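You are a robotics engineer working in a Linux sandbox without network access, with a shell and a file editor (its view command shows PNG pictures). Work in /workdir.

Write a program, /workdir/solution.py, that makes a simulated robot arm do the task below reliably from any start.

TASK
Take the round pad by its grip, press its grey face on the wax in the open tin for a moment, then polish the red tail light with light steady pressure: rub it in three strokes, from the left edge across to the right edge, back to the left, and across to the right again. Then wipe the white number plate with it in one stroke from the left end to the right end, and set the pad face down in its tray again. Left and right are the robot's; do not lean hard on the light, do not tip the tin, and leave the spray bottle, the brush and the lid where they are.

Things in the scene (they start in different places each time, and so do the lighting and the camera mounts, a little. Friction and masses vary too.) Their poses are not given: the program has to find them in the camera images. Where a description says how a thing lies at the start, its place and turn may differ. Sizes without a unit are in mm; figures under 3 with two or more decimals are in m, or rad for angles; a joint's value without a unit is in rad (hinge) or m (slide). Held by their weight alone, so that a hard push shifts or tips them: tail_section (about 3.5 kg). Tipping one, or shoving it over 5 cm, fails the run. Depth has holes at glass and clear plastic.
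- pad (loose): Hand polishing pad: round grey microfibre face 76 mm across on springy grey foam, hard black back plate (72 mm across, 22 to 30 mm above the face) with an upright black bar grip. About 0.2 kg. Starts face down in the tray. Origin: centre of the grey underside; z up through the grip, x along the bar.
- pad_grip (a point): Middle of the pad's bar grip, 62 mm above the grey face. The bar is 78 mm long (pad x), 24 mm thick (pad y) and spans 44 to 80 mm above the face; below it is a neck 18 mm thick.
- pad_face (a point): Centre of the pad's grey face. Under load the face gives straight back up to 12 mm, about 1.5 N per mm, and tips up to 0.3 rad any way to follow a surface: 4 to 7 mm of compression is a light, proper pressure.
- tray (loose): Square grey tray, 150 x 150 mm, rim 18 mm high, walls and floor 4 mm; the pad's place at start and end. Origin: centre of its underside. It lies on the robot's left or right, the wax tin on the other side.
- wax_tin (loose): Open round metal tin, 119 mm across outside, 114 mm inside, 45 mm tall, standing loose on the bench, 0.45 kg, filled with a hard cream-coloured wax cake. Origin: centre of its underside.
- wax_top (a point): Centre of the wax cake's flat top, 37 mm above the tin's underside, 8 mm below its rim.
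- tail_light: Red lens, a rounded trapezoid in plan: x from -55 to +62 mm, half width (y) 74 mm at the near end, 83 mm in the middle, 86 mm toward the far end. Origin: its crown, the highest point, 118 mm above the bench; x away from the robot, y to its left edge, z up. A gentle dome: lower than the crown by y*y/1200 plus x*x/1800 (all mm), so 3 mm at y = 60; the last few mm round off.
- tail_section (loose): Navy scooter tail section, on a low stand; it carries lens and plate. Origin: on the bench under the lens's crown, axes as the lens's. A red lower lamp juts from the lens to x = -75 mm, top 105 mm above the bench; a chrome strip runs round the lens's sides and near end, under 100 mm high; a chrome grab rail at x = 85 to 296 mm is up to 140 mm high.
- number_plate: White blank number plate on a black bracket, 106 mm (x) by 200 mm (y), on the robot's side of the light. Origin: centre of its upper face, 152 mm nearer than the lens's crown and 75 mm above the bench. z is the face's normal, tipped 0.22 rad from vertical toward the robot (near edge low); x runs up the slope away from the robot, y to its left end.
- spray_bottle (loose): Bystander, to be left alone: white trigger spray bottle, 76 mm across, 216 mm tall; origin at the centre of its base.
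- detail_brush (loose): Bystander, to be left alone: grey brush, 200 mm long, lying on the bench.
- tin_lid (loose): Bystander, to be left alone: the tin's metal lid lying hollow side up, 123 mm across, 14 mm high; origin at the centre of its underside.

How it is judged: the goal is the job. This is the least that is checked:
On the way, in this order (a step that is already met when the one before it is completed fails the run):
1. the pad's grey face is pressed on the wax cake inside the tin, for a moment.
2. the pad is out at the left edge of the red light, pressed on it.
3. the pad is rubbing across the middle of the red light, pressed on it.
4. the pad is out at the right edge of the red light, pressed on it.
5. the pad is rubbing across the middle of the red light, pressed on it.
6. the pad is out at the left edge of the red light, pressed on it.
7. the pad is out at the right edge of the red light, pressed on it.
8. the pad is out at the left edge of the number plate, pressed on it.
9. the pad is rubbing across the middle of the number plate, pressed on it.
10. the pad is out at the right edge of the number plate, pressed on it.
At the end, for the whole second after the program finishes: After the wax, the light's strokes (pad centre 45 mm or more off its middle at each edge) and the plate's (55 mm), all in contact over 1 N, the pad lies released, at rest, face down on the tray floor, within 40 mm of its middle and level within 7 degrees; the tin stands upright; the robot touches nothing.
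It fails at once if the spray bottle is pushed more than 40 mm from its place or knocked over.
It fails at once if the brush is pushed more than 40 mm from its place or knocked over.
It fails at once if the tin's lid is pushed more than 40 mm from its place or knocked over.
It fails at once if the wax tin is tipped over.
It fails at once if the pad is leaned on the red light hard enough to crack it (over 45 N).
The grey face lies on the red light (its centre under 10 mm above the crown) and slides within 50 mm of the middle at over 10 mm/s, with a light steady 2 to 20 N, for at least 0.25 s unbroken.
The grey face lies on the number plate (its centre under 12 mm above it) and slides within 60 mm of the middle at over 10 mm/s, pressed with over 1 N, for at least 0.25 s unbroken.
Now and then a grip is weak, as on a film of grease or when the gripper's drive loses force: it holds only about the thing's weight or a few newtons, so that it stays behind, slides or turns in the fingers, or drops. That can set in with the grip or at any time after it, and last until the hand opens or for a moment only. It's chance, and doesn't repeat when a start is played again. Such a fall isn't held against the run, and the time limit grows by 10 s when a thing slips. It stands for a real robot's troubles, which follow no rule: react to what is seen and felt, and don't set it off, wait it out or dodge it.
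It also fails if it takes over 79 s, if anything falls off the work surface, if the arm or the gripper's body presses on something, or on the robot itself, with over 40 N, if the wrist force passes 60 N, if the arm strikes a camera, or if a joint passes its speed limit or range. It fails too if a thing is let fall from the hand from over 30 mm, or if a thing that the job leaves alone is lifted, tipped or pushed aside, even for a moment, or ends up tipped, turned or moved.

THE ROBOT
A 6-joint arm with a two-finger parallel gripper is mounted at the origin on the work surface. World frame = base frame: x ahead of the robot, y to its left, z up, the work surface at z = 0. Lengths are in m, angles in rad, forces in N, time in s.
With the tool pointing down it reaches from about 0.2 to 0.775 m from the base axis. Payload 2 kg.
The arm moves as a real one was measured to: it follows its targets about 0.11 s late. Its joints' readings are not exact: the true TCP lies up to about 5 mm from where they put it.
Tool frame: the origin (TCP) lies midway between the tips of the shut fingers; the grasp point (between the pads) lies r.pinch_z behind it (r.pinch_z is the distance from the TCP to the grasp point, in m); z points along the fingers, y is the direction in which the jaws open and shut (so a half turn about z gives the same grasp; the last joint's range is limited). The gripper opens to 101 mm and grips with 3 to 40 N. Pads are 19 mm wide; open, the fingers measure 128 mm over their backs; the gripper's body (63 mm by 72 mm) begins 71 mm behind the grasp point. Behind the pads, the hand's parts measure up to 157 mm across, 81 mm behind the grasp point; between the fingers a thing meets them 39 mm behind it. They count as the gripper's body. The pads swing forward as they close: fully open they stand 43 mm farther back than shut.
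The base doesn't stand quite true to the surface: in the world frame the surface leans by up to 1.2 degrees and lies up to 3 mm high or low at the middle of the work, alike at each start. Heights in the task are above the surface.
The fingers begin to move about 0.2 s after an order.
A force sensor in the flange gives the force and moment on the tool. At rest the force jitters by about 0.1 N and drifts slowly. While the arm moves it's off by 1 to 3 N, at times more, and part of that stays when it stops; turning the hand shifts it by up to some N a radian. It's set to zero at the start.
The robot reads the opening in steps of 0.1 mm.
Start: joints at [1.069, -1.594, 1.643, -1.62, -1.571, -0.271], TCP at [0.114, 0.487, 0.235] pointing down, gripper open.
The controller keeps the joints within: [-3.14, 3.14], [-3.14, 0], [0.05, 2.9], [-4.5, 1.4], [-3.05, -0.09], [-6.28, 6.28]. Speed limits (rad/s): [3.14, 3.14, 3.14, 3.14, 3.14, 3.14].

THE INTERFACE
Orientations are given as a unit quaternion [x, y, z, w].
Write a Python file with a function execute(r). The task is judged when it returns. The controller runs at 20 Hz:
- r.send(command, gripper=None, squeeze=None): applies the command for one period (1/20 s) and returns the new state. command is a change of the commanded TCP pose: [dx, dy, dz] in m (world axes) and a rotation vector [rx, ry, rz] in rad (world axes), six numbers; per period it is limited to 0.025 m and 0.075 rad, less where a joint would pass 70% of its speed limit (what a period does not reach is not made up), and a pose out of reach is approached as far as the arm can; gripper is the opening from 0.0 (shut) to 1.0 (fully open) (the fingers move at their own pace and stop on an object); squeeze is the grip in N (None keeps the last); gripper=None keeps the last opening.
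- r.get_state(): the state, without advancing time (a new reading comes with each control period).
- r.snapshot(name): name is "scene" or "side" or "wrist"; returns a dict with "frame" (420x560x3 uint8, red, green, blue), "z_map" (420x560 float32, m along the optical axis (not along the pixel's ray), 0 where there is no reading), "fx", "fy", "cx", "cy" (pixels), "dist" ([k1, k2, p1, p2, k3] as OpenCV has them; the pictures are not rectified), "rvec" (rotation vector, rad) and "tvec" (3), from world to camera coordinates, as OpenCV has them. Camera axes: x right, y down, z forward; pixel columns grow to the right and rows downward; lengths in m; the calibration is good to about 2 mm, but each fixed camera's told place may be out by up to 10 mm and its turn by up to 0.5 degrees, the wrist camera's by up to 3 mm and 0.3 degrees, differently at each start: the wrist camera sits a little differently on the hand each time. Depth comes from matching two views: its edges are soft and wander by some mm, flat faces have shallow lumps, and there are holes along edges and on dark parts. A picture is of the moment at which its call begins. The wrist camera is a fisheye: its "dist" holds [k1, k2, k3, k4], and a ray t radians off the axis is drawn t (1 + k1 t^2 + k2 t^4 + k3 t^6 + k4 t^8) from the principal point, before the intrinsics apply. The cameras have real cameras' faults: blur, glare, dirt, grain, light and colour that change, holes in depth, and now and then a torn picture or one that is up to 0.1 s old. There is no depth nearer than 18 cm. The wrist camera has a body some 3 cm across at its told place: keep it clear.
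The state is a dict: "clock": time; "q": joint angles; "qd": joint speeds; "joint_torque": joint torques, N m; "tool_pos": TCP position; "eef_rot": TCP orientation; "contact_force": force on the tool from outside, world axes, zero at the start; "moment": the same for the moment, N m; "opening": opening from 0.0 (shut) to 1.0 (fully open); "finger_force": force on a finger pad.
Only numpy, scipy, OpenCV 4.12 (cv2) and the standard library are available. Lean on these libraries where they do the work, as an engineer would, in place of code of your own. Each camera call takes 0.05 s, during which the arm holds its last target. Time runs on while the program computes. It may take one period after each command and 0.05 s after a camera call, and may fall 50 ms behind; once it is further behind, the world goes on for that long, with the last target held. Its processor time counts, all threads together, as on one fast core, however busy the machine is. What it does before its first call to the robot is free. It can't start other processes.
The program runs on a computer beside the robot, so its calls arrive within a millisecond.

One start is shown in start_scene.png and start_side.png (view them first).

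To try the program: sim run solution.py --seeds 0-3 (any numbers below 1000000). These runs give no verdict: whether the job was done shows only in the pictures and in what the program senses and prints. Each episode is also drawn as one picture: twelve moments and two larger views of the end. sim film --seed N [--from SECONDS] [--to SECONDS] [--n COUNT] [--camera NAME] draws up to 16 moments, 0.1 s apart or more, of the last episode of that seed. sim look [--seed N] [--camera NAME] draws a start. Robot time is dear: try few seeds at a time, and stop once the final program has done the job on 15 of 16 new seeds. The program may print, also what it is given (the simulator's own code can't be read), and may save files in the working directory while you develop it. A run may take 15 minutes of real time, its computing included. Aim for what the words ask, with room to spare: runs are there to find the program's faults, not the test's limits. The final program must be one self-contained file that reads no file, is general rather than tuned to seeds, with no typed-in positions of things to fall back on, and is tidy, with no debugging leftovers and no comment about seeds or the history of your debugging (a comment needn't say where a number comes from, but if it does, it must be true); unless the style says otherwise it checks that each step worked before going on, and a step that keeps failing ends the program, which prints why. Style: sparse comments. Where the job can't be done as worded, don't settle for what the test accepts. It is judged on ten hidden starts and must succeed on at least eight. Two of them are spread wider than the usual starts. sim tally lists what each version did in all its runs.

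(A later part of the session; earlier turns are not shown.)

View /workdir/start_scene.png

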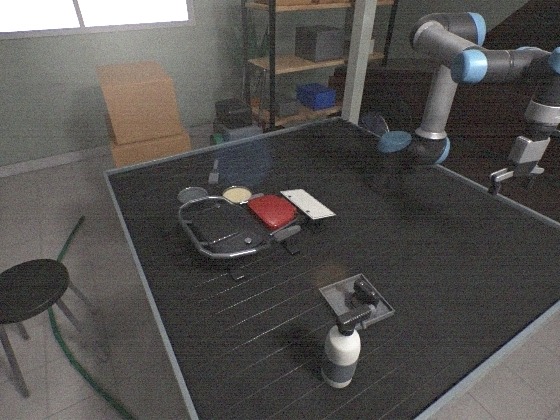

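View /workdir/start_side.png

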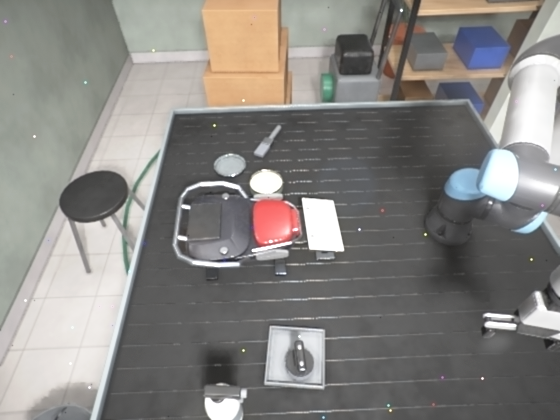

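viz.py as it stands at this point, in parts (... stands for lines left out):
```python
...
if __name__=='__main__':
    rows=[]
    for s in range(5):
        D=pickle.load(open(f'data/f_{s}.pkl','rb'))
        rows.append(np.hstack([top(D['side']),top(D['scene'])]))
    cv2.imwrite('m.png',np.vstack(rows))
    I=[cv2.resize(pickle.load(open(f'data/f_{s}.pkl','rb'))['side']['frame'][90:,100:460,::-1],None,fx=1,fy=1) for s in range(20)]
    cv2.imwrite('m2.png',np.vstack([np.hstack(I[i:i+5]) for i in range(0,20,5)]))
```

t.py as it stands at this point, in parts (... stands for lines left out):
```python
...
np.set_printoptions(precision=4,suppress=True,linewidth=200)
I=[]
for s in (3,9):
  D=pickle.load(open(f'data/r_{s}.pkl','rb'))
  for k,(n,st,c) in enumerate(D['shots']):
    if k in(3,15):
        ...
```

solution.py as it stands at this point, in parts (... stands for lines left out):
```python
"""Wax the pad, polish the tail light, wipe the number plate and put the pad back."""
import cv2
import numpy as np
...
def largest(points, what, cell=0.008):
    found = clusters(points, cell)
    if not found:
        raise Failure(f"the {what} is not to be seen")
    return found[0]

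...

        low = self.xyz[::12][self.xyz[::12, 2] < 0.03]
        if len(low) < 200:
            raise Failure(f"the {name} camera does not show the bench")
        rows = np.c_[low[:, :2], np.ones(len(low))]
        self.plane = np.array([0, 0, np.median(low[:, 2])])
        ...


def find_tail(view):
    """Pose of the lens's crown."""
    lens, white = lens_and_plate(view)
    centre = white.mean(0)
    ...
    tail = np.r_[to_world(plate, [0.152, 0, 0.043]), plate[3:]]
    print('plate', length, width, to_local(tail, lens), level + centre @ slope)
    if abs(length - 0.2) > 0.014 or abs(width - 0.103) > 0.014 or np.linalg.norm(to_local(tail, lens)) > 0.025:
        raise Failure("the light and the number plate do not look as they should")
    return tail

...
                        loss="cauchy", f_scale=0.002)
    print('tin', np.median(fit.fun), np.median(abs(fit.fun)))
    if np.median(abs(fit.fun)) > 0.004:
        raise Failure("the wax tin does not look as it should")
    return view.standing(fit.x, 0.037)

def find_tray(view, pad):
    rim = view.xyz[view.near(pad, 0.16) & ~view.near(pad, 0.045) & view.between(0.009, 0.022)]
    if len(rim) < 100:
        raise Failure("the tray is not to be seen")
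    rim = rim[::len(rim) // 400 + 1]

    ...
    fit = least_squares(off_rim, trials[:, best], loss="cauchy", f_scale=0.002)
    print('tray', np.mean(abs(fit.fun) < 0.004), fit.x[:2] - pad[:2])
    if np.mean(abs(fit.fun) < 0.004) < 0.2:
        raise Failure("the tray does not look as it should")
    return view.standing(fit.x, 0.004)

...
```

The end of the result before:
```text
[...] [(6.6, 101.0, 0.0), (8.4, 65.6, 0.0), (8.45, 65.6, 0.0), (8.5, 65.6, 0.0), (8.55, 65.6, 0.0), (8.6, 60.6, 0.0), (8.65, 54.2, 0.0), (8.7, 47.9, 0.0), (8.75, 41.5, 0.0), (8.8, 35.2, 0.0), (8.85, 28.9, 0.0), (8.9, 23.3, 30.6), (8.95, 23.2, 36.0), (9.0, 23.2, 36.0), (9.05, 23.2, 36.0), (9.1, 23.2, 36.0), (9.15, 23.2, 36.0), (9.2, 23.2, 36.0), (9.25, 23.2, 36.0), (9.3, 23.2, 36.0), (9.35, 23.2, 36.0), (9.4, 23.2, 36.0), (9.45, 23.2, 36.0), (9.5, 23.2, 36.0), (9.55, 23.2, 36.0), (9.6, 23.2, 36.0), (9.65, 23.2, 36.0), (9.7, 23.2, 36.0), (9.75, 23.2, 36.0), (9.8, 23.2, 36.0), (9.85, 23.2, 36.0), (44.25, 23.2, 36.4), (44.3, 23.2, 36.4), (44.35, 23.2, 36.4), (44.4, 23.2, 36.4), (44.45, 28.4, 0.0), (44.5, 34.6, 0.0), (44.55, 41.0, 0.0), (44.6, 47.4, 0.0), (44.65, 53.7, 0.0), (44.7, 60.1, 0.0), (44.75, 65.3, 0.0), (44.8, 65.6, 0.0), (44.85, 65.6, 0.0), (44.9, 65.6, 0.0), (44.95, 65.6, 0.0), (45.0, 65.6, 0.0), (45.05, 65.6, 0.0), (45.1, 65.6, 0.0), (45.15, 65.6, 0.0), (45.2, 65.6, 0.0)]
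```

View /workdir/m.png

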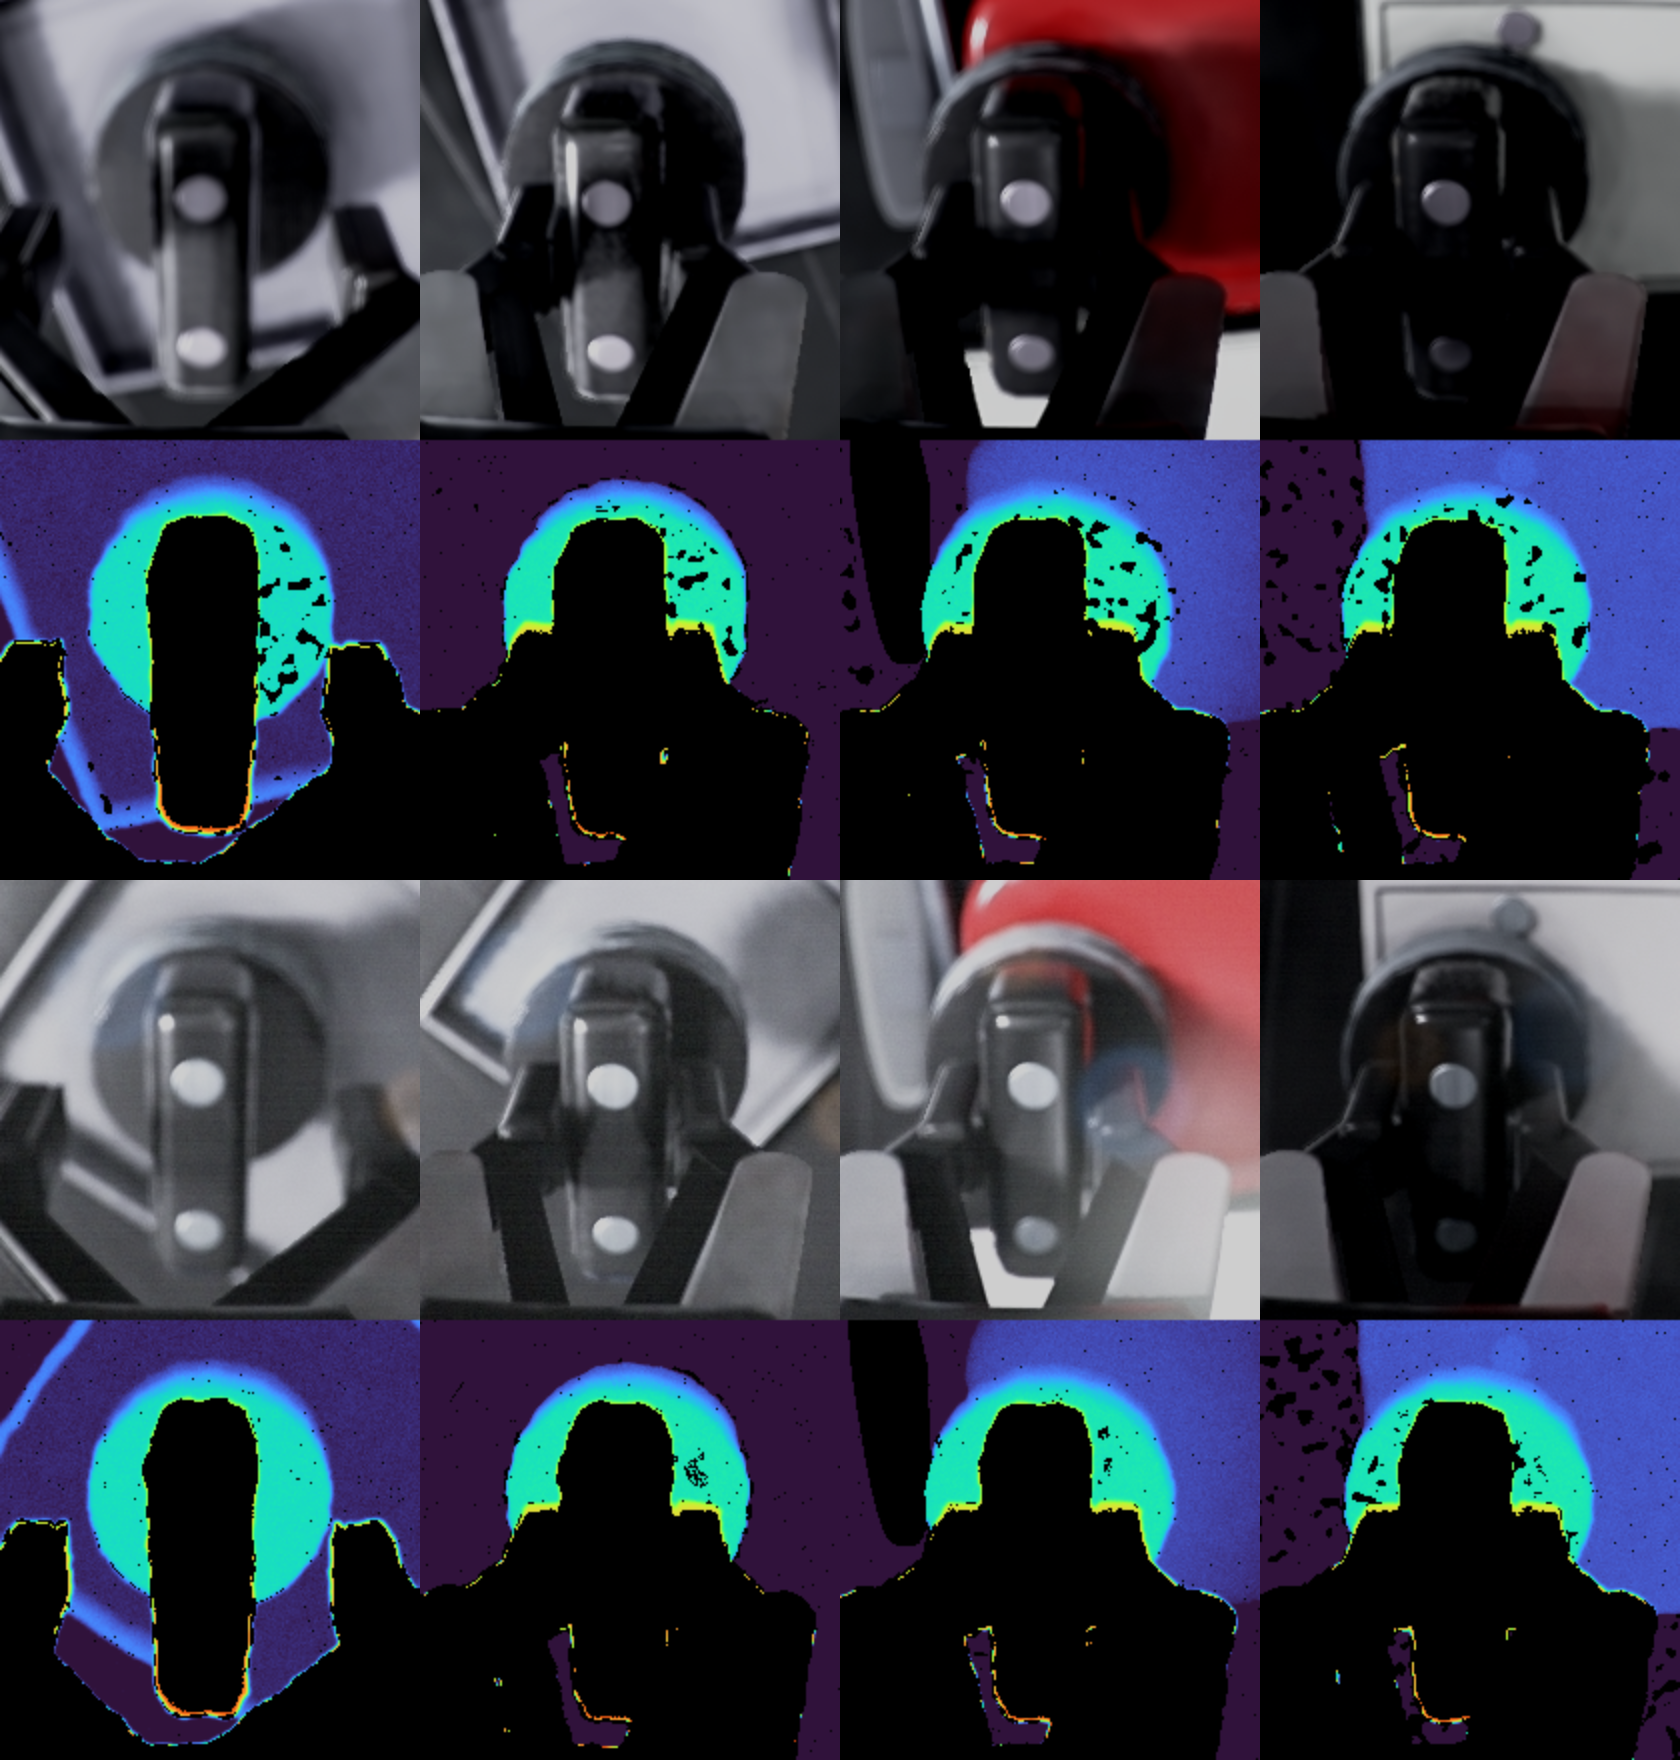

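```bash
cd /workdir; cat > solution.py <<'E'
"""Wax the pad, polish the tail light, wipe the number plate and put the pad back."""
from functools import partial

import cv2
import numpy as np
from scipy import ndimage
from scipy.optimize import least_squares
from scipy.spatial.transform import Rotation as Rot

DT = 0.05
UP = np.array([0.0, 0.0, 1.0])
TRIES = 4

JAW = 0.101
SQUEEZE = 40.0
BAR = 0.024
GRIP_HEIGHT = 0.046      # TCP above the pad's face
HOVER = 0.012
FOAM = 1500.0            # N/m
PRESS = 8.0
SET_DOWN = 5.0
RUB_SPEED = 0.055
LENS_REACH = 0.060
PLATE_REACH = 0.070
PLATE_TILT = 0.22
ABOVE_ALL = 0.26         # TCP height that clears the bottle

# A seat is how the pad sits in the hand: its face's x and z, and its pitch about the jaws' axis.
GOOD_SEAT = np.array([0.0, -GRIP_HEIGHT, 0.0])

# Fingers, links, body, flange, camera: centre x, y, half sizes x, y, lowest z above the TCP.
HAND = np.array([[0, 0, 0.012, 0.048, 0.0],
                 [0, 0, 0.020, 0.079, 0.055],
                 [0, 0, 0.032, 0.036, 0.085],
                 [0, 0, 0.042, 0.042, 0.190],
                 [0.065, -0.010, 0.045, 0.025, 0.150]])


class Failure(Exception):
    pass


def wrap(angle, period=2 * np.pi):
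    return (angle + period / 2) % period - period / 2


def box_distance(p, centre, half):
    d = np.abs(p - centre) - half
    return np.linalg.norm(np.maximum(d, 0), axis=-1) + np.minimum(d.max(-1), 0)


# A pose is [x, y, z, yaw, lean about x, lean about y]. The hand's frame has z from the TCP to the wrist.
def pose(position, yaw, axis=UP):
    lean = np.array([-axis[1], axis[0]])
    size = np.linalg.norm(lean)
    return np.r_[position, yaw, lean * np.arctan2(size, axis[2]) / max(size, 1e-9)]


def pose_of(position, rotation, near_yaw=0.0):
    p = pose(position, 0.0, rotation.apply(UP))
    x = (turn(p).inv() * rotation).apply([1, 0, 0])
    return with_yaw(p, near_yaw + wrap(np.arctan2(x[1], x[0]) - near_yaw))


def turn(p):
    return Rot.from_rotvec([p[4], p[5], 0]) * Rot.from_rotvec([0, 0, p[3]])


def to_world(p, local):
    return p[:3] + np.asarray(local) @ turn(p).as_matrix().T


def to_local(p, world):
    return (world - p[:3]) @ turn(p).as_matrix()


def raised(p, distance):
    return np.r_[to_world(p, UP * distance), p[3:]]


def at_height(p, z):
    return np.r_[p[:2], z, p[3:]]


def with_yaw(p, yaw):
    return np.r_[p[:3], yaw, p[4:]]


def hand_for(face, seat=GOOD_SEAT):
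    """The hand pose that puts the pad's face at the given pose."""
    rotation = turn(face) * Rot.from_rotvec([0, -seat[2], 0])
    return pose_of(face[:3] - rotation.apply([seat[0], 0, seat[1]]), rotation, face[3])


def clusters(points, cell=0.008):
    """Groups of points that touch in plan, widest first."""
    if not len(points):
        return []
    i, j = ((points[:, :2] - points[:, :2].min(0)) / cell).astype(int).T
    grid = np.zeros((i.max() + 1, j.max() + 1), bool)
    grid[i, j] = True
    labels = ndimage.label(grid, np.ones((3, 3)))[0]
    area = np.bincount(labels[grid])
    return [points[labels[i, j] == k] for k in np.argsort(-area) if area[k] >= 8]


def largest(points, what, cell=0.008):
    found = clusters(points, cell)
    if not found:
        raise Failure(f"the {what} is not to be seen")
    return found[0]


def thinned(points, cell):
    key = np.round(points / cell).astype(np.int64) @ [1 << 40, 1 << 20, 1]
    return points[np.unique(key, return_index=True)[1]]


class Cloud:
    """One picture as coloured world points."""
    rays = {}

    def __init__(self, name, shot):
        depth = shot["z_map"]
        lens = (name, shot["fx"], shot["fy"], shot["cx"], shot["cy"], *shot["dist"])
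        if lens not in self.rays:
            matrix = np.array([[shot["fx"], 0, shot["cx"]], [0, shot["fy"], shot["cy"]], [0, 0, 1]])
            pixels = np.dstack(np.indices(depth.shape, float)[::-1]).reshape(-1, 1, 2)
            model = cv2.fisheye if name == "wrist" else cv2
            flat = model.undistortPoints(pixels, matrix, np.array(shot["dist"], float))
            self.rays[lens] = np.dstack([flat.reshape(*depth.shape, 2), np.ones(depth.shape)])
        kernel = np.ones((3, 3), np.uint8)
        jump = cv2.dilate(depth, kernel) - cv2.erode(np.where(depth > 0, depth, np.float32(9)), kernel)
        good = (depth > 0) & (jump < 0.03 * depth)
        rotation = Rot.from_rotvec(np.ravel(shot["rvec"])).as_matrix()
        self.eye = -np.ravel(shot["tvec"]) @ rotation
        xyz = self.eye + (self.rays[lens][good] * depth[good, None]) @ rotation
        inside = (xyz[:, 0] > 0.14) & (xyz[:, 0] < 1.0) & (abs(xyz[:, 1]) < 0.65) & (xyz[:, 2] > -0.04)
        self.xyz = xyz[inside]
        self.rgb = cv2.medianBlur(shot["frame"], 3)[good][inside].astype(np.float32)


class View(Cloud):
    """A cloud with the bench fitted under it."""

    def __init__(self, name, shot):
        super().__init__(name, shot)
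        low = self.xyz[::12][self.xyz[::12, 2] < 0.03]
        if len(low) < 200:
            raise Failure(f"the {name} camera does not show the bench")
        rows = np.c_[low[:, :2], np.ones(len(low))]
        self.plane = np.array([0, 0, np.median(low[:, 2])])
        for band in (0.015, 0.008, 0.005, 0.003):
            keep = abs(rows @ self.plane - low[:, 2]) < band
            self.plane = np.linalg.lstsq(rows[keep], low[keep, 2], rcond=None)[0]
        self.height = self.xyz[:, 2] - self.bench(self.xyz)
        self.grey = self.rgb.mean(1)

    def bench(self, points):
        return points[..., :2] @ self.plane[:2] + self.plane[2]

    def standing(self, centre, height=0.0, yaw=0.0):
        return pose(np.r_[centre[:2], self.bench(centre) + height], yaw, np.r_[-self.plane[:2], 1])

    def between(self, low, high):
        return (self.height > low) & (self.height < high)

    def near(self, centre, radius):
        return np.hypot(self.xyz[:, 0] - centre[0], self.xyz[:, 1] - centre[1]) < radius


def lens_and_plate(view):
    redness = view.rgb[:, 0] - view.rgb[:, 1:].max(1)
    band = view.between(0.09, 0.135)
    if not band.any():
        raise Failure("the tail section is not to be seen")
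    is_red = redness > max(12, 0.4 * np.percentile(redness[band], 95))
    lens = largest(view.xyz[is_red & band], "red light").mean(0)
    zone = view.between(0.052, 0.1) & view.near(lens, 0.25) & (view.xyz[:, 0] < lens[0] - 0.05) & ~is_red
    if zone.any():
        zone &= view.grey > 0.5 * np.percentile(view.grey[zone], 75)
    return lens, largest(view.xyz[zone], "number plate")


def rough_layout(view):
    """Places to aim the wrist camera at, from a fixed camera."""
    lens, plate = lens_and_plate(view)
    ahead = lens - plate.mean(0)
    tail = view.standing(lens, 0.118, np.arctan2(ahead[1], ahead[0]))
    x, y, _ = to_local(tail, view.xyz).T
    rest = ((x < -0.23) | (abs(y) > np.where(x > 0.05, 0.2, 0.135))) & (view.xyz[:, 0] > 0.22)
    for tall in clusters(view.xyz[rest & view.between(0.12, 0.23)])[:1]:
        rest &= ~view.near(tall.mean(0), 0.07)
    bright = view.grey > 1.15 * np.median(view.grey)
    tin = largest(view.xyz[rest & bright & view.between(0.028, 0.047)], "wax tin").mean(0)
    rest &= y * to_local(tail, tin)[1] < 0
    pad = largest(view.xyz[rest & view.between(0.055, 0.1)], "pad").mean(0)
    return {"tail": pose(np.r_[to_world(tail, [-0.075, 0.01, 0])[:2], 0.29], tail[3]),
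            "tin": pose(np.r_[tin[:2], ABOVE_ALL], 0.0),
            "pad": pose(np.r_[pad[:2], ABOVE_ALL], 0.0)}


def find_tail(view):
    """Pose of the lens's crown."""
    lens, white = lens_and_plate(view)
    ahead = lens - white.mean(0)
    yaw = np.arctan2(ahead[1], ahead[0])
    for _ in range(3):
        slope = np.tan(PLATE_TILT) * np.array([np.cos(yaw), np.sin(yaw)])
        level = white[:, 2] - view.bench(white) - white[:, :2] @ slope
        face = largest(white[abs(level - np.median(level)) < 0.004], "number plate", 0.002)
        centre, (a, b), angle = cv2.minAreaRect(face[:, :2].astype(np.float32))
        yaw = wrap(np.radians(angle + (90 if a > b else 0)), np.pi)
    plate = view.standing(np.array(centre), 0.075, yaw)
    tail = np.r_[to_world(plate, [0.152, 0, 0.043]), plate[3:]]
    misfit = max(abs(max(a, b) - 0.2), abs(min(a, b) - 0.104))
    if misfit > 0.012 or np.linalg.norm(to_local(tail, lens)) > 0.03:
        raise Failure("the light and the number plate do not look as they should")
    return tail


def find_wax(view, guess):
    top = largest(view.xyz[view.near(guess, 0.13) & view.between(0.031, 0.05)], "wax tin", 0.004)
    rim = cv2.convexHull(top[:, :2].astype(np.float32))[:, 0]
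    fit = least_squares(lambda c: np.linalg.norm(rim - c, axis=1) - 0.059, top[:, :2].mean(0),
                        loss="cauchy", f_scale=0.002)
    if np.median(abs(fit.fun)) > 0.004:
        raise Failure("the wax tin does not look as it should")
    return view.standing(fit.x, 0.037)


def find_tray(view, guess):
    """Pose of the tray's floor."""
    rim = view.xyz[view.near(guess, 0.16) & ~view.near(guess, 0.045) & view.between(0.009, 0.022)]
    if len(rim) < 100:
        raise Failure("the tray is not to be seen")
    rim = rim[::len(rim) // 400 + 1]

    def off_rim(p):
        z = (rim[:, 0] - p[0] + 1j * (rim[:, 1] - p[1])) * np.exp(-1j * p[2])
        return np.maximum(abs(z.real), abs(z.imag)) - 0.073

    shifts = np.linspace(-0.035, 0.035, 11)
    trials = np.reshape(np.meshgrid(guess[0] + shifts, guess[1] + shifts, np.arange(0, np.pi / 2, 0.1)), (3, -1))
    best = abs(np.clip(off_rim(trials[..., None]), -0.03, 0.008)).sum(1).argmin()
    fit = least_squares(off_rim, trials[:, best], loss="cauchy", f_scale=0.002)
    if np.mean(abs(fit.fun) < 0.004) < 0.15:
        raise Failure("the tray does not look as it should")
    return view.standing(fit.x, 0.004, fit.x[2])


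def pad_distance(p):
    """Signed distance to the pad's surface, in the pad's frame."""
    disc = box_distance(np.stack([np.hypot(p[:, 0], p[:, 1]), p[:, 2]], 1), [0, 0.015], [0.037, 0.015])
    neck = box_distance(p, [0, 0, 0.037], [0.028, 0.009, 0.008])
    bar = box_distance(p, [0, 0, 0.062], [0.034, 0.007, 0.013]) - 0.005
    return np.minimum(disc, np.minimum(neck, bar))


def fit_pad(points):
    """Pose of the pad, standing or lying, that explains the points; None if none does."""
    points = thinned(points, 0.004)
    if not 120 < len(points) < 1500:
        return None
    points = points[::len(points) // 250 + 1]
    middle = np.r_[points[:, :2].mean(0), np.percentile(points[:, 2], 97) - 0.038]
    starts = [Rot.from_euler("z", yaw) for yaw in np.arange(4) * np.pi / 4]
    starts += [Rot.from_euler(axes, [tilt, yaw]) for yaw in np.arange(6) * np.pi / 3
               for axes, tilt in (("xz", 2.0), ("yz", np.pi / 2))]
    best, best_share = None, 0.7
    for start in starts:
        def misfit(v):
            rotation = Rot.from_rotvec(v[3:]).as_matrix() @ start.as_matrix()
            return pad_distance((points - middle - v[:3]) @ rotation + 0.04 * UP)

        fit = least_squares(misfit, np.zeros(6), x_scale=[1, 1, 1, 30, 30, 30],
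                            loss="soft_l1", f_scale=0.002, max_nfev=25, ftol=1e-4)
        share = np.mean(abs(fit.fun) < 0.002)
        if share > best_share:
            rotation = Rot.from_rotvec(fit.x[3:]) * start
            best, best_share = pose_of(middle + fit.x[:3] - rotation.apply(0.04 * UP), rotation), share
        if best_share > 0.93:
            break
    return best


def find_pad(points):
    for group in clusters(points)[:3]:
        pad = fit_pad(group)
        if pad is not None:
            return pad
    raise Failure("the pad is not to be seen")


def find_pad_in_tray(view, guess):
    bar = largest(view.xyz[view.near(guess, 0.07) & view.between(0.07, 0.1)], "pad", 0.004)
    pad = find_pad(view.xyz[view.near(bar.mean(0), 0.055) & view.between(0.024, 0.11)])
    return pad, find_tray(view, pad)


def find_seat(cloud, hand):
    """The held pad's seat, from its back plate either side of the bar; None if it is not seen."""
    points = to_local(hand, cloud.xyz[np.linalg.norm(cloud.xyz - hand[:3], axis=1) < 0.08])
    points = points[(abs(points[:, 1]) > 0.017) & (abs(points[:, 1]) < 0.031)]
    eye = to_local(hand, cloud.eye)
    aim = eye + (points - eye) * (0.03 - GRIP_HEIGHT - eye[2]) / (points[:, 2:] - eye[2])
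    core = points[np.hypot(aim[:, 0], aim[:, 1]) < 0.034]
    if len(core) < 100:
        return None
    pitches = np.arange(-0.7, 0.71, 0.05)
    edges = np.arange(-0.06, 0.02, 0.0005)
    votes = [np.histogram(core[:, 0] * np.sin(a) + core[:, 2] * np.cos(a), edges)[0] for a in pitches]
    votes = ndimage.gaussian_filter1d(np.array(votes, float), 1.5, axis=1)
    row, column = np.unravel_index(votes.argmax(), votes.shape)
    line = [-np.tan(pitches[row]), edges[column] / np.cos(pitches[row])]
    for _ in range(3):
        plate = points[abs(np.polyval(line, points[:, 0]) - points[:, 2]) < 0.001]
        if len(plate) < 100:
            return None
        line = np.polyfit(plate[:, 0], plate[:, 2], 1)
    pitch = -np.arctan(line[0])
    rotation = Rot.from_rotvec([0, pitch, 0])
    x, y, z = rotation.inv().apply(plate).T
    behind_edge = x - np.sqrt(0.035 ** 2 - y ** 2)
    shift = np.mean([np.percentile(behind_edge[side], 97) for side in (y < 0, y > 0) if side.sum() > 20])
    face = rotation.apply([shift, 0, z.mean() - 0.03])
    return np.array([face[0], face[2], pitch])


class Scenery:
    """Everything on the bench but the pad."""
    CELL = 0.005

    def __init__(self, points):
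        points = thinned(points, self.CELL)
        self.top = np.full((210, 270), -1.0)
        np.maximum.at(self.top, self.cells(points), points[:, 2])
        disc = cv2.getStructuringElement(cv2.MORPH_ELLIPSE, (23, 23))
        self.top_around = cv2.dilate(self.top, disc)
        self.top = cv2.dilate(self.top, np.ones((3, 3), np.uint8))
        self.points = thinned(points, 0.01)

    def cells(self, points):
        index = ((points[..., :2] + [0, 0.675]) / self.CELL).astype(int)
        return tuple(np.clip(index, 0, np.array(self.top.shape) - 1).T)

    def highest(self, places):
        """Top of whatever a pad carried along these places would pass over."""
        return self.top_around[self.cells(places)].max()

    def strange(self, view, margin):
        return view.xyz[view.between(margin, 0.23) & (view.xyz[:, 2] > self.top[self.cells(view.xyz)] + margin)]

    def clearance(self, hand):
        """Room round the hand and the space it sweeps when drawn straight back, up to 40 mm."""
        close = np.linalg.norm(self.points[:, :2] - hand[:2], axis=1) < 0.2
        local = to_local(hand, self.points[close & (self.points[:, 2] > hand[2] - 0.01)])
        return min(box_distance(local, [x, y, z + 1], [dx, dy, 1]).min(initial=0.04) for x, y, dx, dy, z in HAND)


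class Arm:
    def __init__(self, r):
        self.r = r
        self.state = r.get_state()
        self.pose = np.zeros(6)
        self.pose = self.measured()
        self.grip = None        # opening and finger force while the pad is held firmly

    def measured(self):
        rotation = Rot.from_quat(self.state["eef_rot"]) * Rot.from_rotvec([np.pi, 0, 0])
        return pose_of(self.state["tool_pos"], rotation, self.pose[3])

    @property
    def gap(self):
        return self.state["opening"] * JAW

    @property
    def force(self):
        return np.array(self.state["contact_force"])

    def send(self, target, **fingers):
        spin = (turn(target) * turn(self.pose).inv()).as_rotvec()
        self.state = self.r.send(np.r_[target[:3] - self.pose[:3], spin], **fingers)
        self.pose = np.array(target)

    def step(self, target):
        """One period; brakes and raises if the grip gives way."""
        stride = target - self.pose
        self.send(target)
        if self.grip and (abs(self.gap - self.grip[0]) > 0.003 or self.state["finger_force"] < self.grip[1] / 2):
            self.grip = None
            for share in (0.75, 0.5, 0.25):
                self.send(self.pose + share * stride)
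            raise Failure("the grip gave way")

    def wait(self, seconds):
        """Holds still and returns the force at the end."""
        forces = []
        for _ in range(round(seconds / DT)):
            self.step(self.pose)
            forces.append(self.force)
        return np.mean(forces[-3:], 0)

    def settle(self):
        force = self.wait(0.25)
        if (abs(self.measured() - self.pose) > [0.003] * 3 + [0.015] * 3).any():
            force = self.wait(0.3)
            self.pose = self.measured()
        return force

    def open(self, gap):
        self.grip = None
        self.send(self.pose, gripper=gap / JAW)

    def close(self, squeeze=SQUEEZE):
        self.send(self.pose, gripper=0.0, squeeze=squeeze)
        self.wait(0.25)
        for _ in range(15):
            before = self.gap
            self.wait(0.1)
            if abs(self.gap - before) < 0.0003:
                break

    def path(self, waypoints, speed, ramp=0.3):
        knots = np.array([self.pose, *waypoints])
        legs = np.diff(knots, axis=0)
        times = np.maximum(np.linalg.norm(legs[:, :3], axis=1) / speed, np.linalg.norm(legs[:, 3:], axis=1) / 1.1)
        times = np.r_[0, np.cumsum(times + 1e-6)]
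        ticks = np.arange(DT, times[-1] + ramp + DT, DT)
        delayed = ticks[:, None] - np.linspace(0, ramp, 13)
        return np.stack([np.interp(delayed, times, k).mean(1) for k in knots.T], 1)

    def move(self, *waypoints, speed, ramp=0.3):
        """Moves through free air; backs off and raises on meeting something."""
        usual = self.force
        passed = [self.pose]
        for target in self.path(waypoints, speed, ramp):
            self.step(target)
            if np.linalg.norm(self.force - usual) > 18:
                for earlier in passed[:-8:-1]:
                    self.step(earlier)
                raise Failure("the hand met something")
            usual += 0.05 * (self.force - usual)
            passed.append(target)


class Job:
    def __init__(self, r):
        self.r = r
        self.arm = Arm(r)
        self.views = []
        self.tail = self.wax = self.tray = self.scenery = None
        self.pad = None         # where the pad was last seen lying
        self.seat = None        # how it sat when gripped; None while it is not in the hand
        self.contact = None     # the surface it is pressed on, and the place across that surface
        self.depth = 0.0        # how far past that surface its unloaded face is sent
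        self.unloaded = np.zeros(3)

    def run(self):
        self.attempt("looking over the bench", self.survey)
        steps = [("taking wax", self.take_wax),
                 ("first stroke on the light", partial(self.rub, self.on_lens, LENS_REACH)),
                 ("second stroke on the light", partial(self.rub, self.on_lens, -LENS_REACH)),
                 ("third stroke on the light", partial(self.rub, self.on_lens, LENS_REACH)),
                 ("wiping the plate", partial(self.rub, self.on_plate, PLATE_REACH)),
                 ("putting the pad back", self.put_back)]
        for name, step in steps:
            self.attempt(name, self.secure_pad, step)

    def attempt(self, name, *actions):
        for _ in range(TRIES):
            try:
                for action in actions:
                    outcome = action()
                print(f"{self.arm.state['clock']:.1f} s, {name}: {outcome}")
                return
            except Failure as why:
                print(f"{self.arm.state['clock']:.1f} s, {name} failed: {why}")
        raise Failure(f"{name} failed {TRIES} times")

    def on_lens(self, y):
        normal = turn(self.tail).apply([0, y / 0.6, 1])
        return pose(to_world(self.tail, [0, y, -y * y / 1.2]), self.tail[3], normal)

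    def on_plate(self, y):
        normal = turn(self.tail).apply([-np.tan(PLATE_TILT), 0, 1])
        centre = pose(to_world(self.tail, [-0.152, 0, -0.043]), self.tail[3], normal)
        # A little below the middle, clear of the bolt heads.
        return np.r_[to_world(centre, [-0.006, y, 0]), centre[3:]]

    def look(self, spot):
        if self.arm.pose[2] < spot[2] - 0.04:
            self.arm.move(at_height(self.arm.pose, spot[2]), speed=0.3)
        self.arm.move(spot, speed=0.4)
        self.arm.settle()
        self.views.append(View("wrist", self.r.snapshot("wrist")))
        return self.views[-1]

    def survey(self):
        for camera in ("side", "scene"):
            try:
                overview = View(camera, self.r.snapshot(camera))
                spots = rough_layout(overview)
                if self.tail is None:
                    self.tail = find_tail(self.look(spots["tail"]))
                if self.wax is None:
                    self.wax = find_wax(self.look(spots["tin"]), spots["tin"])
                self.pad, self.tray = find_pad_in_tray(self.look(spots["pad"]), spots["pad"])
                break
            except Failure as why:
                print(f"going by the {camera} camera: {why}")
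        else:
            raise Failure("not everything was found")
        points = np.vstack([*clusters(overview.xyz[overview.between(0.02, 0.23)]),
                            *(view.xyz[view.between(0.008, 0.23)] for view in self.views)])
        local = to_local(self.tray, points)
        is_pad = (abs(local[:, :2]).max(1) < 0.085) & (local[:, 2] > 0.016) & (local[:, 2] < 0.11)
        is_pad |= (abs(local[:, :2]).max(1) < 0.066) & (local[:, 2] < 0.11)
        self.scenery = Scenery(points[~is_pad])
        return "found the light, the plate, the tin, the pad and its tray"

    def look_at_seat(self):
        return find_seat(Cloud("wrist", self.r.snapshot("wrist")), self.arm.measured())

    def check_seat(self, expected, limits=(0.005, 0.003, 0.09)):
        for _ in range(2):
            seat = self.look_at_seat()
            if seat is not None and (abs(seat - expected) < limits).all():
                return seat
        self.arm.grip = None
        raise Failure("the pad does not sit right in the fingers")

    def best_yaw(self, face, count, seat=GOOD_SEAT):
        """Of `count` equal turns of a pad pose, the one with room for the hand and little turning."""
        now = self.arm.pose[3]
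        yaws = [now + wrap(face[3] + 2 * np.pi * k / count - now) for k in range(count)]
        options = [with_yaw(face, yaw if abs(yaw) < 4.5 else wrap(yaw)) for yaw in yaws]
        return min(options, key=lambda p: abs(p[3] - now) - 200 * self.scenery.clearance(hand_for(p, seat)))

    def carry(self, goal, hang=GRIP_HEIGHT):
        """Takes the pad to a hand pose: low round the plate, straight over it, or above everything."""
        start = self.arm.pose
        sides = np.sign(to_local(self.tail, np.array([start[:3], goal[:3]]))[:, 1])
        detour = [to_world(self.tail, [-0.285, 0.18 * side, -0.118])[:2] for side in sides]
        options = []
        for corners, floor in ((detour, 0.0), ([], 0.0), ([], ABOVE_ALL)):
            knots = np.array([start[:2], *corners, goal[:2]])
            along = np.r_[0, np.cumsum(np.linalg.norm(np.diff(knots, axis=0), axis=1) + 1e-6)]
            share = np.linspace(0, 1, int(along[-1] / 0.04) + 3)
            places = np.stack([np.interp(share * along[-1], along, k) for k in knots.T], 1)
            level = max(self.scenery.highest(places) + hang + 0.02, start[2], goal[2], floor)
            for begin, end in ((0, 1), (0.35, 1), (0, 0.65)):
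                turned = np.clip((share[:, None] - begin) / (end - begin), 0, 1)
                route = np.c_[places, np.full(len(places), level), start[3:] + turned * (goal[3:] - start[3:])]
                room = min(self.scenery.clearance(p) for p in route)
                cost = len(self.arm.path(route, 0.3)) * DT + 50 * level - 400 * min(room, 0.03)
                options.append((cost, route))
        route = min(options, key=lambda option: option[0])[1]
        self.arm.move(route[0], speed=0.2, ramp=0.2)
        self.arm.move(*route, speed=0.3)
        self.arm.move(goal, speed=0.2, ramp=0.2)

    def under_pad(self):
        surface, y = self.contact
        face = surface(y)
        return with_yaw(face, self.arm.pose[3] + wrap(face[3] - self.arm.pose[3], np.pi))

    def bear(self, wanted, seat=GOOD_SEAT):
        """One period of force control against the surface; returns the pressing force."""
        face = self.under_pad()
        force = (self.arm.force - self.unloaded) @ turn(face).apply(UP)
        self.depth += np.clip(0.15 * (wanted - force) / FOAM, -0.003, 0.0008)
        self.arm.step(hand_for(raised(face, -self.depth), seat))
        return force

    def approach(self, surface, y=0.0):
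        """Brings the pad to just above a surface and zeroes the force there."""
        if self.contact:
            self.lift_off()
        self.carry(hand_for(raised(self.best_yaw(surface(y), 2), HOVER)))
        self.arm.settle()
        self.check_seat(self.seat)
        self.unloaded = self.arm.wait(0.15)
        self.contact, self.depth = (surface, y), -HOVER

    def press(self, wanted, seconds):
        forces = [0.0]
        while np.mean(forces[-3:]) < 0.8 * wanted:
            forces.append(self.bear(wanted))
            if self.depth > 0.016:
                self.check_seat(self.seat)
                self.lift_off()
                raise Failure("the pad found no surface")
        return np.mean([self.bear(wanted) for _ in range(round(seconds / DT))])

    def lift_off(self):
        self.contact = None
        self.arm.move(raised(self.arm.pose, 0.018), speed=0.08, ramp=0.2)
        self.arm.settle()
        self.check_seat(self.seat)

    def take_wax(self):
        spot = self.best_yaw(self.wax, 24)
        self.approach(lambda _: spot)
        force = self.press(PRESS, 0.8)
        self.check_seat(self.seat)
        if self.depth - force / FOAM - (self.seat[1] + GRIP_HEIGHT) < -0.006:
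            self.lift_off()
            self.wax = find_wax(self.look(pose(np.r_[self.wax[:2] - [0.07, 0], ABOVE_ALL + 0.02], 0.0)), self.wax)
            raise Failure("the pad came down on the tin's rim")
        return f"pressed with {force:.1f} N"

    def rub(self, surface, start):
        """One stroke from `start` to the opposite edge; after a fresh grip it goes on where it stopped."""
        if not self.contact or self.contact[0] != surface:
            self.approach(surface, start)
        self.press(PRESS, 0.2)
        begin, first_depth = self.contact[1], self.depth
        count = int(abs(begin + start) / RUB_SPEED / DT) + 2
        forces = []
        for phase in np.r_[np.linspace(0, np.pi, count), [np.pi] * 5]:
            self.contact = surface, begin - (begin + start) * (1 - np.cos(phase)) / 2
            forces.append(self.bear(PRESS))
            if abs(self.depth - first_depth) > 0.005:
                self.check_seat(self.seat)
                first_depth = self.depth
            if not 2 < np.mean(forces[-4:]) < 20 or self.depth > 0.018:
                self.check_seat(self.seat)
                self.lift_off()
                raise Failure("the pressure was not steady")
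        self.check_seat(self.seat)
        end = to_local(self.tail, to_world(self.arm.measured(), -GRIP_HEIGHT * UP))[1]
        return f"from {1000 * begin:+.0f} to {1000 * end:+.0f} mm with {min(forces):.1f} to {max(forces):.1f} N"

    def let_go(self):
        self.arm.open(0.055)
        self.seat = self.contact = None
        self.arm.wait(0.5)
        self.arm.move(raised(self.arm.pose, 0.06), speed=0.2, ramp=0.2)

    def put_back(self):
        spot = self.best_yaw(self.tray, 24)
        self.approach(lambda _: spot)
        self.press(SET_DOWN, 0.1)
        self.let_go()
        above = pose(np.r_[spot[:2], ABOVE_ALL], self.arm.pose[3])
        self.pad, self.tray = find_pad_in_tray(self.look(above), spot)
        offset = to_local(self.tray, self.pad[:3])
        off_centre, tilt = np.linalg.norm(offset[:2]), np.linalg.norm(self.pad[4:] - self.tray[4:])
        if off_centre > 0.028 or abs(offset[2]) > 0.007 or tilt > 0.09:
            raise Failure("the pad does not lie flat in the middle of its tray")
        return f"{1000 * off_centre:.0f} mm from the tray's middle, {np.degrees(tilt):.1f} degrees from level"

    def secure_pad(self):
        """Makes sure that the pad is held firmly by the middle of its bar."""
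        if self.arm.grip:
            return
        if self.seat is not None:
            self.arm.wait(0.15)
            seat = self.look_at_seat()
            if self.arm.gap > 0.012:
                self.grip_afresh(seat)
                return
        self.seat = self.contact = None
        self.pick_up()

    def resting_place(self):
        """The nearest level spot where the pad can stand."""
        here = self.arm.pose
        places = [self.tray, self.wax, self.on_lens(0.0)]
        for shift in ([0, 0], [-0.04, 0], [-0.08, 0], [0, 0.05], [0, -0.05]):
            if self.scenery.highest(here[:2] + shift) < -0.5:
                places.append(self.views[0].standing(here[:2] + shift))
        nearest = min(places, key=lambda p: np.linalg.norm(p[:3] - here[:3]))
        return self.best_yaw(with_yaw(nearest, here[3]), 24)

    def set_down(self, seat):
        spot = self.resting_place()
        if np.linalg.norm(spot[:2] - self.arm.pose[:2]) < 0.01 + abs(seat[0]):
            self.arm.move(hand_for(raised(spot, HOVER), seat), speed=0.15)
        else:
            self.carry(hand_for(raised(spot, HOVER), seat), hang=0.04 * abs(seat[2]) - seat[1])
        self.unloaded = self.arm.settle()
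        self.contact, self.depth = (lambda _: spot, 0.0), -HOVER
        while self.depth < 0.003 - min(seat[1] + GRIP_HEIGHT, 0) and self.bear(PRESS, seat) < SET_DOWN:
            if self.arm.gap < 0.012:
                raise Failure("the pad fell")

    def grip_afresh(self, seat):
        """Rests the pad on a surface, loosens the fingers, centres them on the bar and closes them."""
        if not self.contact:
            self.set_down(GOOD_SEAT - [0, 0.025, 0] if seat is None else seat)
            self.arm.wait(0.2)
            seat = self.look_at_seat()
        if seat is None:
            self.let_go()
            self.pick_up()
            return
        face = self.under_pad()
        shift = to_local(face, to_world(self.arm.pose, [seat[0], 0, seat[1]]))[0]
        self.depth = 0.002
        self.arm.open(0.04)
        self.arm.wait(0.1)
        self.arm.move(hand_for(np.r_[to_world(face, [shift, 0, -self.depth]), face[3:]]), speed=0.1, ramp=0.1)
        self.close_on_bar()
        self.arm.move(hand_for(raised(face, -self.depth)), speed=0.04, ramp=0.1)

    def close_on_bar(self):
        self.arm.close()
        try:
            if abs(self.arm.gap - BAR) > 0.004:
                raise Failure("the fingers missed the pad's bar")
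            self.seat = self.check_seat(GOOD_SEAT, (0.012, 0.007, 0.15))
        except Failure:
            self.let_go()
            raise
        self.arm.grip = self.arm.gap, SQUEEZE

    def search(self):
        """Finds the fallen pad: under the hand, or else where a fixed camera shows something new."""
        self.arm.move(at_height(self.arm.pose, max(self.arm.pose[2], ABOVE_ALL)), speed=0.3)
        self.arm.open(JAW)
        for camera in (None, "side", "scene"):
            if camera:
                new = self.scenery.strange(View(camera, self.r.snapshot(camera)), 0.025)
                places = [group.mean(0) for group in clusters(new)[:2]]
            else:
                places = [self.arm.pose]
            for place in places:
                if 0.2 < np.linalg.norm(place[:2]) < 0.775:
                    view = self.look(pose(np.r_[place[:2], ABOVE_ALL + 0.03], self.arm.pose[3]))
                    try:
                        return find_pad(self.scenery.strange(view, 0.01))
                    except Failure:
                        continue
        raise Failure("the pad is not to be found")

    def pick_up(self):
        pad = self.search() if self.pad is None else self.pad
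        self.pad = None
        if np.linalg.norm(pad[4:]) > 0.8:
            raise Failure(f"the pad lies on its side {pad}")
        grasp = hand_for(self.best_yaw(pad, 2))
        before = raised(grasp, 0.05)
        self.arm.open(0.06)
        self.arm.move(at_height(before, max(before[2], ABOVE_ALL)), speed=0.3)
        self.arm.move(before, speed=0.3, ramp=0.2)
        self.arm.move(grasp, speed=0.1, ramp=0.2)
        self.close_on_bar()
        self.lift_off()


def execute(r):
    try:
        Job(r).run()
    except Failure as why:
        print(f"Stopped: {why}")
E
cat > t.py <<'E'
from solution import *
import pickle,time
np.set_printoptions(precision=4,suppress=True,linewidth=200)
for s in range(20):
    D=pickle.load(open(f'data/f_{s}.pkl','rb'))
    a,b=[rough_layout(View(n,D[n])) for n in ('side','scene')]
    print(s,[(k,(a[k]-b[k])[[0,1,3]]) for k in a])
for s in (4,5,10,12):
    D=pickle.load(open(f'data/w_{s}.pkl','rb'))
    print(s,find_tail(View('wrist',D['tail'])),find_wax(View('wrist',D['tin']),D['c']['tin']))
    for k in('pad','pad2','pad3'):
        t=time.time();print('  ',*find_pad_in_tray(View('wrist',D[k]),D['c']['pad']),round(time.time()-t,2))
for s in (3,9):
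  D=pickle.load(open(f'data/r_{s}.pkl','rb'))
  for k,(n,st,c) in enumerate(D['shots'][3:]):
    h=pose_of(st['tool_pos'],Rot.from_quat(st['eef_rot'])*Rot.from_rotvec([np.pi,0,0]))
    t=time.time();print(s,round(st['clock'],1),find_seat(Cloud(n,c),h),round(time.time()-t,3))
E
OMP_NUM_THREADS=1 python3 t.py
```

```text
0 [('tail', array([-0.0054, -0.0048, -0.0152])), ('tin', array([-0.0028,  0.01  ,  0.    ])), ('pad', array([0.0032, 0.0011, 0.    ]))]
1 [('tail', array([-0.0191, -0.0043, -0.0116])), ('tin', array([-0.0041,  0.0033,  0.    ])), ('pad', array([-0.0101,  0.0043,  0.    ]))]
2 [('tail', array([ 0.0047, -0.008 , -0.0425])), ('tin', array([0.0091, 0.0411, 0.    ])), ('pad', array([ 0.0103, -0.0047,  0.    ]))]
3 [('tail', array([-0.013 , -0.0049, -0.0488])), ('tin', array([-0.0031, -0.0014,  0.    ])), ('pad', array([-0.0038, -0.0024,  0.    ]))]
4 [('tail', array([-0.0059, -0.0053, -0.0619])), ('tin', array([ 0.0007, -0.0026,  0.    ])), ('pad', array([ 0.0019, -0.0004,  0.    ]))]
5 [('tail', array([-0.0242, -0.0046, -0.0398])), ('tin', array([-0.0087,  0.0049,  0.    ])), ('pad', array([-0.0077,  0.0042,  0.    ]))]
6 [('tail', array([-0.0155,  0.001 , -0.0321])), ('tin', array([-0.0106,  0.0112,  0.    ])), ('pad', array([-0.0114,  0.0063,  0.    ]))]
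7 [('tail', array([ 0.0074, -0.0062, -0.0598])), ('tin', array([0.0118, 0.0022, 0.    ])), ('pad', array([ 0.014 , -0.0066,  0.    ]))]
8 [('tail', array([-0.0222, -0.0119, -0.048 ])), ('tin', array([-0.0149, -0.0116,  0.    ])), ('pad', array([-0.0167, -0.0078,  0.    ]))]
9 [('tail', array([-0.0074, -0.0084, -0.0318])), ('tin', array([ 0.0025, -0.0128,  0.    ])), ('pad', array([-0.0036, -0.0039,  0.    ]))]
10 [('tail', array([-0.01  , -0.0015, -0.0415])), ('tin', array([-0.003 ,  0.0142,  0.    ])), ('pad', array([-0.0019,  0.0006,  0.    ]))]
11 [('tail', array([ 0.004 , -0.0001, -0.0733])), ('tin', array([0.0128, 0.0053, 0.    ])), ('pad', array([0.0071, 0.0044, 0.    ]))]
12 [('tail', array([-0.0083, -0.0078,  0.0024])), ('tin', array([ 0.0054, -0.0076,  0.    ])), ('pad', array([ 0.0079, -0.0136,  0.    ]))]
13 [('tail', array([-0.0078, -0.0041, -0.0327])), ('tin', array([-0.0055,  0.0365,  0.    ])), ('pad', array([-0.0078, -0.0202,  0.    ]))]
14 [('tail', array([-0.0093, -0.0127, -0.0227])), ('tin', array([ 0.0066, -0.0052,  0.    ])), ('pad', array([ 0.002 , -0.0052,  0.    ]))]
15 [('tail', array([-0.0056, -0.0031, -0.0307])), ('tin', array([0.0004, 0.0084, 0.    ])), ('pad', array([-0.0041,  0.0027,  0.    ]))]
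16 [('tail', array([-0.0068, -0.0181, -0.0117])), ('tin', array([ 0.0016, -0.0143,  0.    ])), ('pad', array([-0.0022, -0.0224,  0.    ]))]
17 [('tail', array([-0.0244, -0.01  , -0.0279])), ('tin', array([-0.0156, -0.0079,  0.    ])), ('pad', array([-0.018 , -0.0062,  0.    ]))]
18 [('tail', array([-0.0121,  0.0021, -0.0156])), ('tin', array([0.0064, 0.0026, 0.    ])), ('pad', array([-0.0052,  0.0069,  0.    ]))]
19 [('tail', array([ 0.0034, -0.0033, -0.0485])), ('tin', array([ 0.0115, -0.0015,  0.    ])), ('pad', array([ 0.0225, -0.0025,  0.    ]))]
4 [ 0.6393 -0.0721  0.1118 -0.1709 -0.0021  0.0101] [ 0.4592  0.2529  0.0297  0.     -0.006   0.0114]
   [ 0.5904 -0.3146 -0.0013  2.1324 -0.0107  0.0147] [ 0.5924 -0.3208 -0.0001  1.3873  0.001   0.0078] 0.07
   [ 0.5912 -0.3142 -0.0016 -1.0102 -0.0127  0.0081] [ 0.5931 -0.3211 -0.0002  1.3896  0.0009  0.0084] 0.04
   [ 0.591  -0.3146 -0.0016 -1.0072 -0.009   0.0139] [ 0.5932 -0.3203 -0.0002  1.3898  0.0009  0.0084] 0.04
5 [ 0.6055 -0.0747  0.1135 -0.0815 -0.0039  0.0081] [ 0.4967 -0.3599  0.0348  0.     -0.0005  0.0055]
   [ 0.3597  0.3789 -0.0039 -0.396  -0.0032 -0.003 ] [ 0.3823  0.3923 -0.0028  1.3064 -0.0101  0.0089] 0.03
   [ 0.3599  0.3788 -0.0041 -0.3769 -0.005   0.0011] [ 0.3825  0.3923 -0.0029  1.3097 -0.0101  0.0083] 0.04
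   [ 0.3599  0.3796 -0.0042 -0.3819  0.0011 -0.0018] [ 0.3825  0.3922 -0.0029  1.3097 -0.0101  0.0085] 0.04
10 [ 0.6424  0.0079  0.1115 -0.1402 -0.0017  0.0099] [ 0.5229  0.2725  0.0297  0.     -0.0049  0.0097]
   [ 0.3717 -0.3856  0.      3.0125  0.0164 -0.001 ] [ 0.3683 -0.3826  0.0016  0.2171  0.0032  0.006 ] 0.24
   [ 0.3723 -0.3876  0.0001 -0.1698  0.0029 -0.0013] [ 0.3689 -0.3834  0.0017  0.2178  0.0033  0.0058] 0.05
   [ 0.3726 -0.3872 -0.0001 -0.1522  0.005   0.0038] [ 0.3688 -0.3831  0.0016  0.2189  0.0033  0.0059] 0.22
12 [ 0.6006 -0.0207  0.1163 -0.1283 -0.0017  0.0096] [ 0.5453  0.3685  0.033   0.     -0.0061  0.0099]
   [ 0.5442 -0.4198  0.0038 -0.2681  0.0049 -0.0029] [ 0.5566 -0.4173  0.0052  1.3447  0.002   0.0065] 0.22
   [ 0.544  -0.4178  0.0035 -0.1765  0.0036  0.0083] [ 0.5569 -0.4178  0.005   1.3461  0.0019  0.0066] 0.04
   [ 0.5441 -0.4192  0.0036 -0.2656  0.0097 -0.0038] [ 0.5568 -0.4181  0.005   1.3513  0.002   0.0066] 0.04
3 5.7 None 0.021
3 7.3 [-0.0016 -0.0484  0.0027] 0.02
3 8.8 [-0.0013 -0.046   0.0127] 0.018
3 9.9 [-0.0014 -0.046   0.0118] 0.017
3 15.6 [-0.0013 -0.0459  0.022 ] 0.018
3 20.3 [-0.0014 -0.046   0.0104] 0.016
3 22.9 [-0.0011 -0.046   0.0153] 0.016
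3 25.5 [-0.0012 -0.046   0.0118] 0.016
3 28.1 [-0.001  -0.046   0.0108] 0.016
3 32.9 [-0.0014 -0.0458  0.0199] 0.016
3 35.5 [-0.0009 -0.0459  0.0138] 0.016
3 41.4 [-0.0014 -0.046   0.0158] 0.018
3 43.8 None 0.014
9 6.5 None 0.014
9 8.3 [-0.0029 -0.0482  0.0015] 0.017
9 9.8 [-0.0025 -0.0461  0.0231] 0.017
9 10.9 [-0.0024 -0.0462  0.0171] 0.016
9 16.8 [-0.0024 -0.0461  0.0241] 0.017
9 22.9 [-0.0025 -0.0462  0.0155] 0.017
9 25.6 [-0.0025 -0.0462  0.0128] 0.017
9 28.1 [-0.0027 -0.0461  0.0259] 0.016
9 30.8 [-0.0025 -0.0461  0.0196] 0.016
9 35.5 [-0.003  -0.0459  0.0322] 0.015
9 38.1 [-0.0021 -0.0461  0.0202] 0.015
9 44.1 [-0.0027 -0.0461  0.0183] 0.017
9 46.6 None 0.015
```

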